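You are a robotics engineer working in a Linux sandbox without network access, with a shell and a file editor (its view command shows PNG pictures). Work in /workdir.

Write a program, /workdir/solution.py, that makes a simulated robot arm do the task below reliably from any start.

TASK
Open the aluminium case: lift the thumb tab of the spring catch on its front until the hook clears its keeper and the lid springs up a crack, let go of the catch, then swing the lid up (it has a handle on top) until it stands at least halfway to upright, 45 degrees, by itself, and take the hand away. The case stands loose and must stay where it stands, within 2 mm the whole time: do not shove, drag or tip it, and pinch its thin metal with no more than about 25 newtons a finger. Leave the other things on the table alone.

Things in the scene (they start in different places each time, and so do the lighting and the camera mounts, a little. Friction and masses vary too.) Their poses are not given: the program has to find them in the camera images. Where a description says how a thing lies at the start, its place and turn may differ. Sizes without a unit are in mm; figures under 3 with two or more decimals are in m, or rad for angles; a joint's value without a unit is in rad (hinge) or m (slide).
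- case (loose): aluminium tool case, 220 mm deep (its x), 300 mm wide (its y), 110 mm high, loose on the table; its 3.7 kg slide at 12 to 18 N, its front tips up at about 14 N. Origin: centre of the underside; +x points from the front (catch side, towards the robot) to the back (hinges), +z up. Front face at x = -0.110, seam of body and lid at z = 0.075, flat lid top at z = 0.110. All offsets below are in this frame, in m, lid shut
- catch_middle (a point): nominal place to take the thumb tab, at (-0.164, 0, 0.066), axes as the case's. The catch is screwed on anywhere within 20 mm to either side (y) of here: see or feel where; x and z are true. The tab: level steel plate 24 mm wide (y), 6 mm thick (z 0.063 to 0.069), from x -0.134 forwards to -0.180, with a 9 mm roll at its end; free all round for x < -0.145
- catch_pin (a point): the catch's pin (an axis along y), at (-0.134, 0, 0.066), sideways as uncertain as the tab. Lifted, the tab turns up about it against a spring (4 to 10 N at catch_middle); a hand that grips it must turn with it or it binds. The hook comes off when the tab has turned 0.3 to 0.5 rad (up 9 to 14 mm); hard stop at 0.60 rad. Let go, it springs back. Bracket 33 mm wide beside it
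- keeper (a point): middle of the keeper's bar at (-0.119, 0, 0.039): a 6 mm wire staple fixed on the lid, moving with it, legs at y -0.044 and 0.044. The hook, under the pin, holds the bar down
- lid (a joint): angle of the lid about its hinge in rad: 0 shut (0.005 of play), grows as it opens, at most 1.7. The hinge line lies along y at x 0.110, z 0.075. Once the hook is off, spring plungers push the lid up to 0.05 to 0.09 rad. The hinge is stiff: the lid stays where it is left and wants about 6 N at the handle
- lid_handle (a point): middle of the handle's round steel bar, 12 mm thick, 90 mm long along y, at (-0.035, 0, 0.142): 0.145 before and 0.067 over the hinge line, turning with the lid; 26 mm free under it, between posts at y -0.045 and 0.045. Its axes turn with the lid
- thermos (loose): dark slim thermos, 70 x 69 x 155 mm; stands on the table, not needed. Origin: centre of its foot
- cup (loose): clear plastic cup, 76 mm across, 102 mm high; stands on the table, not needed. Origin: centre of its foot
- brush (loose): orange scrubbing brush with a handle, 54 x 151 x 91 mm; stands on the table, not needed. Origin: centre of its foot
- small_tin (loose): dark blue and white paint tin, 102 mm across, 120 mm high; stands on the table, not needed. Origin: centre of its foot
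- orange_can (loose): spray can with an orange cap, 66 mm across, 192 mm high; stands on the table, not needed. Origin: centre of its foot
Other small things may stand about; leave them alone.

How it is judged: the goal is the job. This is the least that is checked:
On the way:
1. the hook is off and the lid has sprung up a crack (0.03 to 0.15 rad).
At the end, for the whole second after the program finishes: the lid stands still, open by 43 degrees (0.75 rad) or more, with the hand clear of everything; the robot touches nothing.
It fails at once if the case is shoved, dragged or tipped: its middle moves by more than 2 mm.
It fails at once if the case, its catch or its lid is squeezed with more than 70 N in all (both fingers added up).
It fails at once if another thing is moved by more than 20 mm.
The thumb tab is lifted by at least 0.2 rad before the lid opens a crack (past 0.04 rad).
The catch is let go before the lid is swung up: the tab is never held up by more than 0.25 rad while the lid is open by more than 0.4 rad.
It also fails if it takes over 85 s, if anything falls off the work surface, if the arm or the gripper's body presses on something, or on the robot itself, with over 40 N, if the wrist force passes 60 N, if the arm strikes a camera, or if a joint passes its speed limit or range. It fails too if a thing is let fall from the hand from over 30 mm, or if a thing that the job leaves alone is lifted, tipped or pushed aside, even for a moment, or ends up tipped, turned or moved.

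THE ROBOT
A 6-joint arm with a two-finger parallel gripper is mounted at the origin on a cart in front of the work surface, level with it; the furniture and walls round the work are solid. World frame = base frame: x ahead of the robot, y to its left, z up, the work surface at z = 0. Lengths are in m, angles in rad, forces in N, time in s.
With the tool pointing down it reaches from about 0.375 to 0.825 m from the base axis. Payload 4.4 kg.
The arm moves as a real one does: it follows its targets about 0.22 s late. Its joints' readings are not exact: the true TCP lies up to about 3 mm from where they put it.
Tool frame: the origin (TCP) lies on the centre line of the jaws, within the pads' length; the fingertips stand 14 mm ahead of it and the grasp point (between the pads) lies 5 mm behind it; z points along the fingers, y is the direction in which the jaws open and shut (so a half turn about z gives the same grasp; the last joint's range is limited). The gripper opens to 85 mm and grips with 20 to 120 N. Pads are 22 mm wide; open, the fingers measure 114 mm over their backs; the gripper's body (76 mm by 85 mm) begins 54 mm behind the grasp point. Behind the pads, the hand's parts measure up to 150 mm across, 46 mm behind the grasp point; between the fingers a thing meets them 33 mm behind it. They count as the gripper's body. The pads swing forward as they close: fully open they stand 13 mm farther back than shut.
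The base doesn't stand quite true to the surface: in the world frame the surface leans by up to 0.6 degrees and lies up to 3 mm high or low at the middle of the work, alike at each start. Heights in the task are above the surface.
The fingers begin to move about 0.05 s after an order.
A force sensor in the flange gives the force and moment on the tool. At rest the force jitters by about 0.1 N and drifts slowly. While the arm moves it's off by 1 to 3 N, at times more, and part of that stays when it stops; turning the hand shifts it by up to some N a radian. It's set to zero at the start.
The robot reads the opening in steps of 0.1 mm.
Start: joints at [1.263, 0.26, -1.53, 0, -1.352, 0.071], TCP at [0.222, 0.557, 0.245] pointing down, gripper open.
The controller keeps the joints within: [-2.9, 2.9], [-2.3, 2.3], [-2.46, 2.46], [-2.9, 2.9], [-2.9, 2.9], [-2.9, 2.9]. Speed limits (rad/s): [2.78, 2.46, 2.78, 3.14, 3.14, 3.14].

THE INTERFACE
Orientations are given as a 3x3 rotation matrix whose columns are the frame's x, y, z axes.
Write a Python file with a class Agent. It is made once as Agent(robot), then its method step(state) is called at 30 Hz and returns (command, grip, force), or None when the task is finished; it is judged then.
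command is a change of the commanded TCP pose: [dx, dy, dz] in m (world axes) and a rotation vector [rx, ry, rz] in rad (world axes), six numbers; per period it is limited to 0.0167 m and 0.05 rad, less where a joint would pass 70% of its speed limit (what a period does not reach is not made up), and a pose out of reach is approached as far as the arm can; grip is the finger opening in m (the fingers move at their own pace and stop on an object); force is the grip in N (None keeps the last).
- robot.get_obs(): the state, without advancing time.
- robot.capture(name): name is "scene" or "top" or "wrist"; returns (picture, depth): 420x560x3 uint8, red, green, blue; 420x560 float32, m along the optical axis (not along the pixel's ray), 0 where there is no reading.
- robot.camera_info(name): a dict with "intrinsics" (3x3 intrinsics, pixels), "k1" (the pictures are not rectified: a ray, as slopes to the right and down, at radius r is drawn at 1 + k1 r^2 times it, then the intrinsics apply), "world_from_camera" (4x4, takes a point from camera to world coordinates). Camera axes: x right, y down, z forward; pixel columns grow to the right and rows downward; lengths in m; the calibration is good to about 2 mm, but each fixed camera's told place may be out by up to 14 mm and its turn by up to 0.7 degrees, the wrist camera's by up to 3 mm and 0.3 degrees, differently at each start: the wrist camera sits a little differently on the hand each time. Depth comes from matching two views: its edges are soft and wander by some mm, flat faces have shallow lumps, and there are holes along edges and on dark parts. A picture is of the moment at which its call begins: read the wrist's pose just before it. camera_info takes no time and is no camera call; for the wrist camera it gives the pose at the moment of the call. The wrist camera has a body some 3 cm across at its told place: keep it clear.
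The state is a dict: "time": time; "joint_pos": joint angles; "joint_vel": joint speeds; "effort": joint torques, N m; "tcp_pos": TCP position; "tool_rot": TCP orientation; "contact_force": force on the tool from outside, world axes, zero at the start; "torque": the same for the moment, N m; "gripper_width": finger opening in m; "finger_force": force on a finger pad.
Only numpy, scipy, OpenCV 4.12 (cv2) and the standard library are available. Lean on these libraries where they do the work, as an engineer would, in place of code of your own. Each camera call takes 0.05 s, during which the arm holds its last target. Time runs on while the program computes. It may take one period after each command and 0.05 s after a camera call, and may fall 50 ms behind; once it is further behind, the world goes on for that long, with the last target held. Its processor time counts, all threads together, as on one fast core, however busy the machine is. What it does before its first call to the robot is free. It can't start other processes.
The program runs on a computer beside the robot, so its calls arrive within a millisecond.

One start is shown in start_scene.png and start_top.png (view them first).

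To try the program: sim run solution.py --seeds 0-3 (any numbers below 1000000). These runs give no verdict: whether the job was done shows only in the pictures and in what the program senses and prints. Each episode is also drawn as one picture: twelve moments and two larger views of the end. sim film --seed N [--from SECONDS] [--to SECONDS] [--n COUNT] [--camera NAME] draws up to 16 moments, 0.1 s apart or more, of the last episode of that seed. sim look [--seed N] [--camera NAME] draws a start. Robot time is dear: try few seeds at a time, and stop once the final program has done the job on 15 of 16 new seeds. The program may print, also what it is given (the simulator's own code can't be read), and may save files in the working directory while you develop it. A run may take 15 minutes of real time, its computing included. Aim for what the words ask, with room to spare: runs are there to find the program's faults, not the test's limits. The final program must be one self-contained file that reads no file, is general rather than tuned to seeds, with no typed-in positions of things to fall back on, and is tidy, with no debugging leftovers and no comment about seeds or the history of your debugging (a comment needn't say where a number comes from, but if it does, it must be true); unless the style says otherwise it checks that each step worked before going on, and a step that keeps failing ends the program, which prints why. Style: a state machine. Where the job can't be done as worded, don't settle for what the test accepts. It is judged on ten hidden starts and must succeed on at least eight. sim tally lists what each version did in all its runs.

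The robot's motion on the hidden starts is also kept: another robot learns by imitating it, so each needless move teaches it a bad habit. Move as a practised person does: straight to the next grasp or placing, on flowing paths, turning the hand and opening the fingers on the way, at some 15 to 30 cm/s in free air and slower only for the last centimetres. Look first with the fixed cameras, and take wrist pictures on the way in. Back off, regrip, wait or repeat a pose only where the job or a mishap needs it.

View /workdir/start_scene.png

View /workdir/start_top.png

```bash
cd /workdir; ls -la; sim --help; sim run --help; sim look --help; sim film --help; nproc; python3 -c "import matplotlib; print(1)"
```

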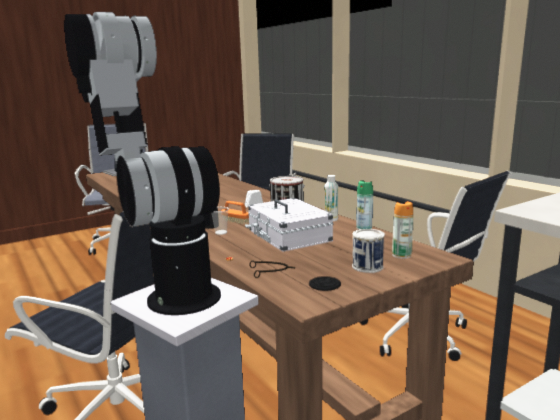

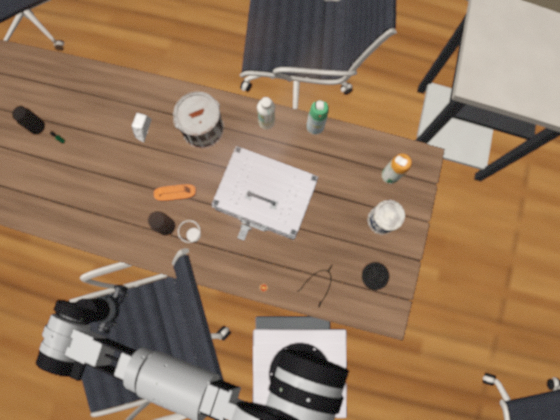

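```text
total 684
drwxr-xr-x  3 agent agent   4096 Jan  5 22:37 .
drwxr-xr-x 23 root  root    4096 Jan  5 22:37 ..
drwxr-xr-x  2 agent agent   4096 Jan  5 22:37 pics
-rw-r--r--  1 agent agent 313968 Jan  1  1970 start_scene.png
-rw-r--r--  1 agent agent 372367 Jan  1  1970 start_top.png
usage: sim [-h] {run,look,film,tally} ...

positional arguments:
  {run,look,film,tally}

options:
  -h, --help            show this help message and exit
usage: sim run [-h] [--seeds SEEDS] [--film] program

positional arguments:
  program

options:
  -h, --help     show this help message and exit
  --seeds SEEDS
  --film
usage: sim look [-h] [--seed SEED] [--camera CAMERA]

options:
  -h, --help       show this help message and exit
  --seed SEED
  --camera CAMERA
usage: sim film [-h] [--seed SEED] [--from START] [--to STOP] [--n N]
                [--camera CAMERA]

options:
  -h, --help       show this help message and exit
  --seed SEED
  --from START
  --to STOP
  --n N
  --camera CAMERA
4
Traceback (most recent call last):
  File "<string>", line 1, in <module>
    import matplotlib; print(1)
    ^^^^^^^^^^^^^^^^^
ModuleNotFoundError: No module named 'matplotlib'
```

```bash
cd /workdir; mkdir -p d; cat > probe.py <<'E'
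import numpy as np, pickle, time, os
class Agent:
    def __init__(s, r): s.r=r
    def step(s, st):
        o={'st':st}
        for n in ('top','scene','wrist'):
            o[n]=(s.r.camera_info(n),)+tuple(s.r.capture(n))
        np.set_printoptions(precision=4,suppress=True)
        f='d/p_%d.pkl'%(int(abs(o['top'][0]['world_from_camera'][0,3])*1e6))
        print(f)
        print(st); 
        for n in ('top','scene','wrist'): print(n,o[n][0])
        pickle.dump(o,open(f,'wb'))
        return None
E
sim run probe.py --seeds 0-5; ls d pics; sim tally
```

```text
seed 0: ran (1.45 s)
  peaks (forces smoothed over 0.04 s; joint_speed as a share of its limit): {'wrist_N': 0.03, 'joint_speed': 0.0}
  printed:
    d/p_298060.pkl
    {'time': 0.0, 'joint_pos': array([ 1.2632,  0.2605, -1.5304,  0.0001, -1.3517,  0.0713]), 'joint_vel': array([ 0.0016, -0.0009, -0.0032, -0.0014, -0.0026, -0.0002]), 'effort': array([  0.0837, -72.8605,  46.6147,  -1.3113,  -0.022 ,   0.0034]), 'tcp_pos': array([0.2218, 0.5572, 0.2447]), 'tool_rot': array([[ 0.3698,  0.9291, -0.0004],
           [ 0.9291, -0.3698, -0.001 ],
           [-0.0011, -0.    , -1.    ]]), 'contact_force': array([0., 0., 0.]), 'torque': array([-0.    , -0.0004,  0.0002]), 'finger_force': 0.0, 'gripper_width': 0.085428}
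    top {'intrinsics': array([[497.8719,   0.    , 269.8715],
           [  0.    , 497.8719, 203.4467],
           [  0.    ,   0.    ,   1.    ]]), 'k1': -0.15452328125140405, 'world_from_camera': array([[-0.0031, -0.9857,  0.1686,  0.2981],
           [-1.    ,  0.0037,  0.0032,  0.0987],
           [-0.0038, -0.1686, -0.9857,  1.7505],
           [ 0.    ,  0.    ,  0.    ,  1.    ]])}
    scene {'intrinsics': array([[487.4077,   0.    , 280.6239],
           [  0.    , 487.4077, 214.783 ],
           [  0.    ,   0.    ,   1.    ]]), 'k1': 0.03172584554324416, 'world_from_camera': array([[ 0.6543, -0.2326,  0.7196, -0.7698],
           [-0.7552, -0.1503,  0.6381, -1.1077],
           [-0.0403, -0.9609, -0.274 ,  0.6178],
           [ 0.    ,  0.    ,  0.    ,  1.    ]])}
    wrist {'intrinsics': array([[450.0208,   0.    , 281.6751],
           [  0.    , 450.0208, 206.8561],
           [  0.    ,   0.    ,   1.    ]]), 'k1': -0.11801090242615432, 'world_from_camera': array([[ 0.9289, -0.3502, -0.1205,  0.2738],
           [-0.3704, -0.8776, -0.3044,  0.6262],
           [ 0.0009,  0.3274, -0.9449,  0.3734],
           [ 0.    ,  0.    ,  0.    ,  1.    ]])}
seed 1: ran (1.45 s)
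  peaks (forces smoothed over 0.04 s; joint_speed as a share of its limit): {'wrist_N': 0.03, 'joint_speed': 0.0}
  printed:
    d/p_287955.pkl
    {'time': 0.0, 'joint_pos': array([ 1.2632,  0.2605, -1.5304,  0.0001, -1.3517,  0.0713]), 'joint_vel': array([-0.0005,  0.0006, -0.0027, -0.0002,  0.0034,  0.0025]), 'effort': array([  0.0855, -72.8719,  46.619 ,  -1.3101,  -0.0124,   0.0081]), 'tcp_pos': array([0.2218, 0.5572, 0.2447]), 'tool_rot': array([[ 0.3698,  0.9291, -0.0004],
           [ 0.9291, -0.3698, -0.001 ],
           [-0.0011,  0.    , -1.    ]]), 'contact_force': array([0., 0., 0.]), 'torque': array([0.0045, 0.003 , 0.0017]), 'finger_force': 0.0, 'gripper_width': 0.085428}
    top {'intrinsics': array([[497.8719,   0.    , 269.8715],
           [  0.    , 497.8719, 203.4467],
           [  0.    ,   0.    ,   1.    ]]), 'k1': -0.15452328125140405, 'world_from_camera': array([[-0.0188, -0.9885,  0.1501,  0.288 ],
           [-0.9998,  0.0199,  0.0058,  0.091 ],
           [-0.0087, -0.1499, -0.9887,  1.7396],
           [ 0.    ,  0.    ,  0.    ,  1.    ]])}
    scene {'intrinsics': array([[487.4077,   0.    , 280.6239],
           [  0.    , 487.4077, 214.783 ],
           [  0.    ,   0.    ,   1.    ]]), 'k1': 0.03172584554324416, 'world_from_camera': array([[ 0.6626, -0.2091,  0.7192, -0.7501],
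           [-0.7489, -0.1742,  0.6394, -1.087 ],
           [-0.0084, -0.9622, -0.2721,  0.6129],
           [ 0.    ,  0.    ,  0.    ,  1.    ]])}
    wrist {'intrinsics': array([[450.0208,   0.    , 281.6751],
           [  0.    , 450.0208, 206.8561],
           [  0.    ,   0.    ,   1.    ]]), 'k1': -0.11801090242615432, 'world_from_camera': array([[ 0.9289, -0.3502, -0.1205,  0.2738],
           [-0.3704, -0.8776, -0.3044,  0.6262],
           [ 0.0009,  0.3274, -0.9449,  0.3734],
           [ 0.    ,  0.    ,  0.    ,  1.    ]])}
seed 2: ran (1.45 s)
  peaks (forces smoothed over 0.04 s; joint_speed as a share of its limit): {'wrist_N': 0.03, 'joint_speed': 0.0}
  printed:
    d/p_281195.pkl
    {'time': 0.0, 'joint_pos': array([ 1.2632,  0.2605, -1.5304,  0.0001, -1.3517,  0.0713]), 'joint_vel': array([-0.0009, -0.0014,  0.002 ,  0.0011,  0.0019, -0.0025]), 'effort': array([  0.0837, -72.8795,  46.6144,  -1.3115,  -0.0212,  -0.0063]), 'tcp_pos': array([0.2218, 0.5572, 0.2447]), 'tool_rot': array([[ 0.3698,  0.9291, -0.0004],
           [ 0.9291, -0.3698, -0.001 ],
           [-0.0011,  0.    , -1.    ]]), 'contact_force': array([0., 0., 0.]), 'torque': array([-0.0001,  0.0007,  0.0005]), 'finger_force': 0.0, 'gripper_width': 0.085428}
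    top {'intrinsics': array([[497.8719,   0.    , 269.8715],
           [  0.    , 497.8719, 203.4467],
           [  0.    ,   0.    ,   1.    ]]), 'k1': -0.15452328125140405, 'world_from_camera': array([[-0.0303, -0.985 ,  0.1696,  0.2812],
           [-0.9994,  0.0324,  0.0094,  0.0795],
           [-0.0148, -0.1692, -0.9855,  1.7774],
           [ 0.    ,  0.    ,  0.    ,  1.    ]])}
    scene {'intrinsics': array([[487.4077,   0.    , 280.6239],
           [  0.    , 487.4077, 214.783 ],
           [  0.    ,   0.    ,   1.    ]]), 'k1': 0.03172584554324416, 'world_from_camera': array([[ 0.6632, -0.2081,  0.7189, -0.777 ],
           [-0.7484, -0.1791,  0.6386, -1.1016],
           [-0.0042, -0.9616, -0.2745,  0.6185],
           [ 0.    ,  0.    ,  0.    ,  1.    ]])}
    wrist {'intrinsics': array([[450.0208,   0.    , 281.6751],
           [  0.    , 450.0208, 206.8561],
           [  0.    ,   0.    ,   1.    ]]), 'k1': -0.11801090242615432, 'world_from_camera': array([[ 0.9289, -0.3502, -0.1205,  0.2738],
           [-0.3704, -0.8776, -0.3044,  0.6262],
           [ 0.0009,  0.3274, -0.9449,  0.3734],
           [ 0.    ,  0.    ,  0.    ,  1.    ]])}
seed 3: ran (1.45 s)
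  peaks (forces smoothed over 0.04 s; joint_speed as a share of its limit): {'wrist_N': 0.03, 'joint_speed': 0.0}
  printed:
    d/p_295522.pkl
    {'time': 0.0, 'joint_pos': array([ 1.2632,  0.2605, -1.5304,  0.0001, -1.3517,  0.0713]), 'joint_vel': array([-0.0014,  0.0016,  0.0003,  0.0017, -0.0006, -0.0017]), 'effort': array([  0.0764, -72.8924,  46.6124,  -1.3018,  -0.0171,  -0.0013]), 'tcp_pos': array([0.2218, 0.5572, 0.2447]), 'tool_rot': array([[ 0.3698,  0.9291, -0.0004],
           [ 0.9291, -0.3698, -0.001 ],
           [-0.0011,  0.    , -1.    ]]), 'contact_force': array([0., 0., 0.]), 'torque': array([-0.0036,  0.0006,  0.0027]), 'finger_force': 0.0, 'gripper_width': 0.085428}
    top {'intrinsics': array([[497.8719,   0.    , 269.8715],
           [  0.    , 497.8719, 203.4467],
           [  0.    ,   0.    ,   1.    ]]), 'k1': -0.15452328125140405, 'world_from_camera': array([[-0.012 , -0.9878,  0.1554,  0.2955],
           [-0.9999,  0.0125,  0.0021,  0.0796],
           [-0.004 , -0.1553, -0.9879,  1.7706],
           [ 0.    ,  0.    ,  0.    ,  1.    ]])}
    scene {'intrinsics': array([[487.4077,   0.    , 280.6239],
           [  0.    , 487.4077, 214.783 ],
           [  0.    ,   0.    ,   1.    ]]), 'k1': 0.03172584554324416, 'world_from_camera': array([[ 0.6772, -0.1866,  0.7117, -0.7649],
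           [-0.7354, -0.2052,  0.6459, -1.0881],
           [ 0.0256, -0.9608, -0.2762,  0.6234],
           [ 0.    ,  0.    ,  0.    ,  1.    ]])}
    wrist {'intrinsics': array([[450.0208,   0.    , 281.6751],
           [  0.    , 450.0208, 206.8561],
           [  0.    ,   0.    ,   1.    ]]), 'k1': -0.11801090242615432, 'world_from_camera': array([[ 0.9289, -0.3502, -0.1205,  0.2738],
           [-0.3704, -0.8776, -0.3044,  0.6262],
           [ 0.0009,  0.3274, -0.9449,  0.3734],
           [ 0.    ,  0.    ,  0.    ,  1.    ]])}
seed 4: ran (1.45 s)
  peaks (forces smoothed over 0.04 s; joint_speed as a share of its limit): {'wrist_N': 0.03, 'joint_speed': 0.0}
  printed:
    d/p_291488.pkl
    {'time': 0.0, 'joint_pos': array([ 1.2632,  0.2605, -1.5304,  0.0001, -1.3517,  0.0713]), 'joint_vel': array([-0.0003,  0.0008, -0.0009, -0.0015, -0.0014,  0.0006]), 'effort': array([  0.0822, -72.8863,  46.6124,  -1.3081,  -0.029 ,  -0.0048]), 'tcp_pos': array([0.2218, 0.5572, 0.2447]), 'tool_rot': array([[ 0.3698,  0.9291, -0.0004],
           [ 0.9291, -0.3698, -0.001 ],
           [-0.0011, -0.    , -1.    ]]), 'contact_force': array([0., 0., 0.]), 'torque': array([ 0.0006, -0.0012,  0.0055]), 'finger_force': 0.0, 'gripper_width': 0.085428}
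    top {'intrinsics': array([[497.8719,   0.    , 269.8715],
           [  0.    , 497.8719, 203.4467],
           [  0.    ,   0.    ,   1.    ]]), 'k1': -0.15452328125140405, 'world_from_camera': array([[-0.0373, -0.9846,  0.1709,  0.2915],
           [-0.9993,  0.0377, -0.0008,  0.0891],
           [-0.0056, -0.1708, -0.9853,  1.7327],
           [ 0.    ,  0.    ,  0.    ,  1.    ]])}
    scene {'intrinsics': array([[487.4077,   0.    , 280.6239],
           [  0.    , 487.4077, 214.783 ],
           [  0.    ,   0.    ,   1.    ]]), 'k1': 0.03172584554324416, 'world_from_camera': array([[ 0.6617, -0.2227,  0.7159, -0.7598],
           [-0.7497, -0.1964,  0.6319, -1.0792],
           [-0.0001, -0.9549, -0.2969,  0.6415],
           [ 0.    ,  0.    ,  0.    ,  1.    ]])}
    wrist {'intrinsics': array([[450.0208,   0.    , 281.6751],
           [  0.    , 450.0208, 206.8561],
           [  0.    ,   0.    ,   1.    ]]), 'k1': -0.11801090242615432, 'world_from_camera': array([[ 0.9289, -0.3502, -0.1205,  0.2738],
           [-0.3704, -0.8776, -0.3044,  0.6262],
           [ 0.0009,  0.3274, -0.9449,  0.3734],
           [ 0.    ,  0.    ,  0.    ,  1.    ]])}
seed 5: ran (1.45 s)
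  peaks (forces smoothed over 0.04 s; joint_speed as a share of its limit): {'wrist_N': 0.03, 'joint_speed': 0.0}
  printed:
    d/p_267349.pkl
    {'time': 0.0, 'joint_pos': array([ 1.2632,  0.2605, -1.5304,  0.0001, -1.3517,  0.0713]), 'joint_vel': array([ 0.0009,  0.0033, -0.0016, -0.0029,  0.001 , -0.0002]), 'effort': array([  0.083 , -72.9022,  46.6037,  -1.3041,  -0.0313,   0.004 ]), 'tcp_pos': array([0.2218, 0.5572, 0.2447]), 'tool_rot': array([[ 0.3698,  0.9291, -0.0004],
           [ 0.9291, -0.3698, -0.001 ],
           [-0.0011,  0.    , -1.    ]]), 'contact_force': array([0., 0., 0.]), 'torque': array([-0.0053, -0.0019, -0.0005]), 'finger_force': 0.0, 'gripper_width': 0.085428}
    top {'intrinsics': array([[497.8719,   0.    , 269.8715],
           [  0.    , 497.8719, 203.4467],
           [  0.    ,   0.    ,   1.    ]]), 'k1': -0.15452328125140405, 'world_from_camera': array([[-0.0255, -0.9838,  0.1776,  0.2673],
           [-0.9997,  0.026 ,  0.0005,  0.0871],
           [-0.0051, -0.1775, -0.9841,  1.7664],
           [ 0.    ,  0.    ,  0.    ,  1.    ]])}
    scene {'intrinsics': array([[487.4077,   0.    , 280.6239],
           [  0.    , 487.4077, 214.783 ],
           [  0.    ,   0.    ,   1.    ]]), 'k1': 0.03172584554324416, 'world_from_camera': array([[ 0.6585, -0.2126,  0.7219, -0.761 ],
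           [-0.7524, -0.1661,  0.6374, -1.0746],
           [-0.0156, -0.9629, -0.2694,  0.6171],
           [ 0.    ,  0.    ,  0.    ,  1.    ]])}
    wrist {'intrinsics': array([[450.0208,   0.    , 281.6751],
           [  0.    , 450.0208, 206.8561],
           [  0.    ,   0.    ,   1.    ]]), 'k1': -0.11801090242615432, 'world_from_camera': array([[ 0.9289, -0.3502, -0.1205,  0.2738],
           [-0.3704, -0.8776, -0.3044,  0.6262],
           [ 0.0009,  0.3274, -0.9449,  0.3734],
           [ 0.    ,  0.    ,  0.    ,  1.    ]])}
6 run
d:
p_267349.pkl
p_281195.pkl
p_287955.pkl
p_291488.pkl
p_295522.pkl
p_298060.pkl

pics:
version 1, probe.py: 6 runs, on seeds 0-5; peak wrist force 0 N, highest fall 0 mm, largest shift of a thing to be left alone 0 mm
The program as it stands hasn't run.
```

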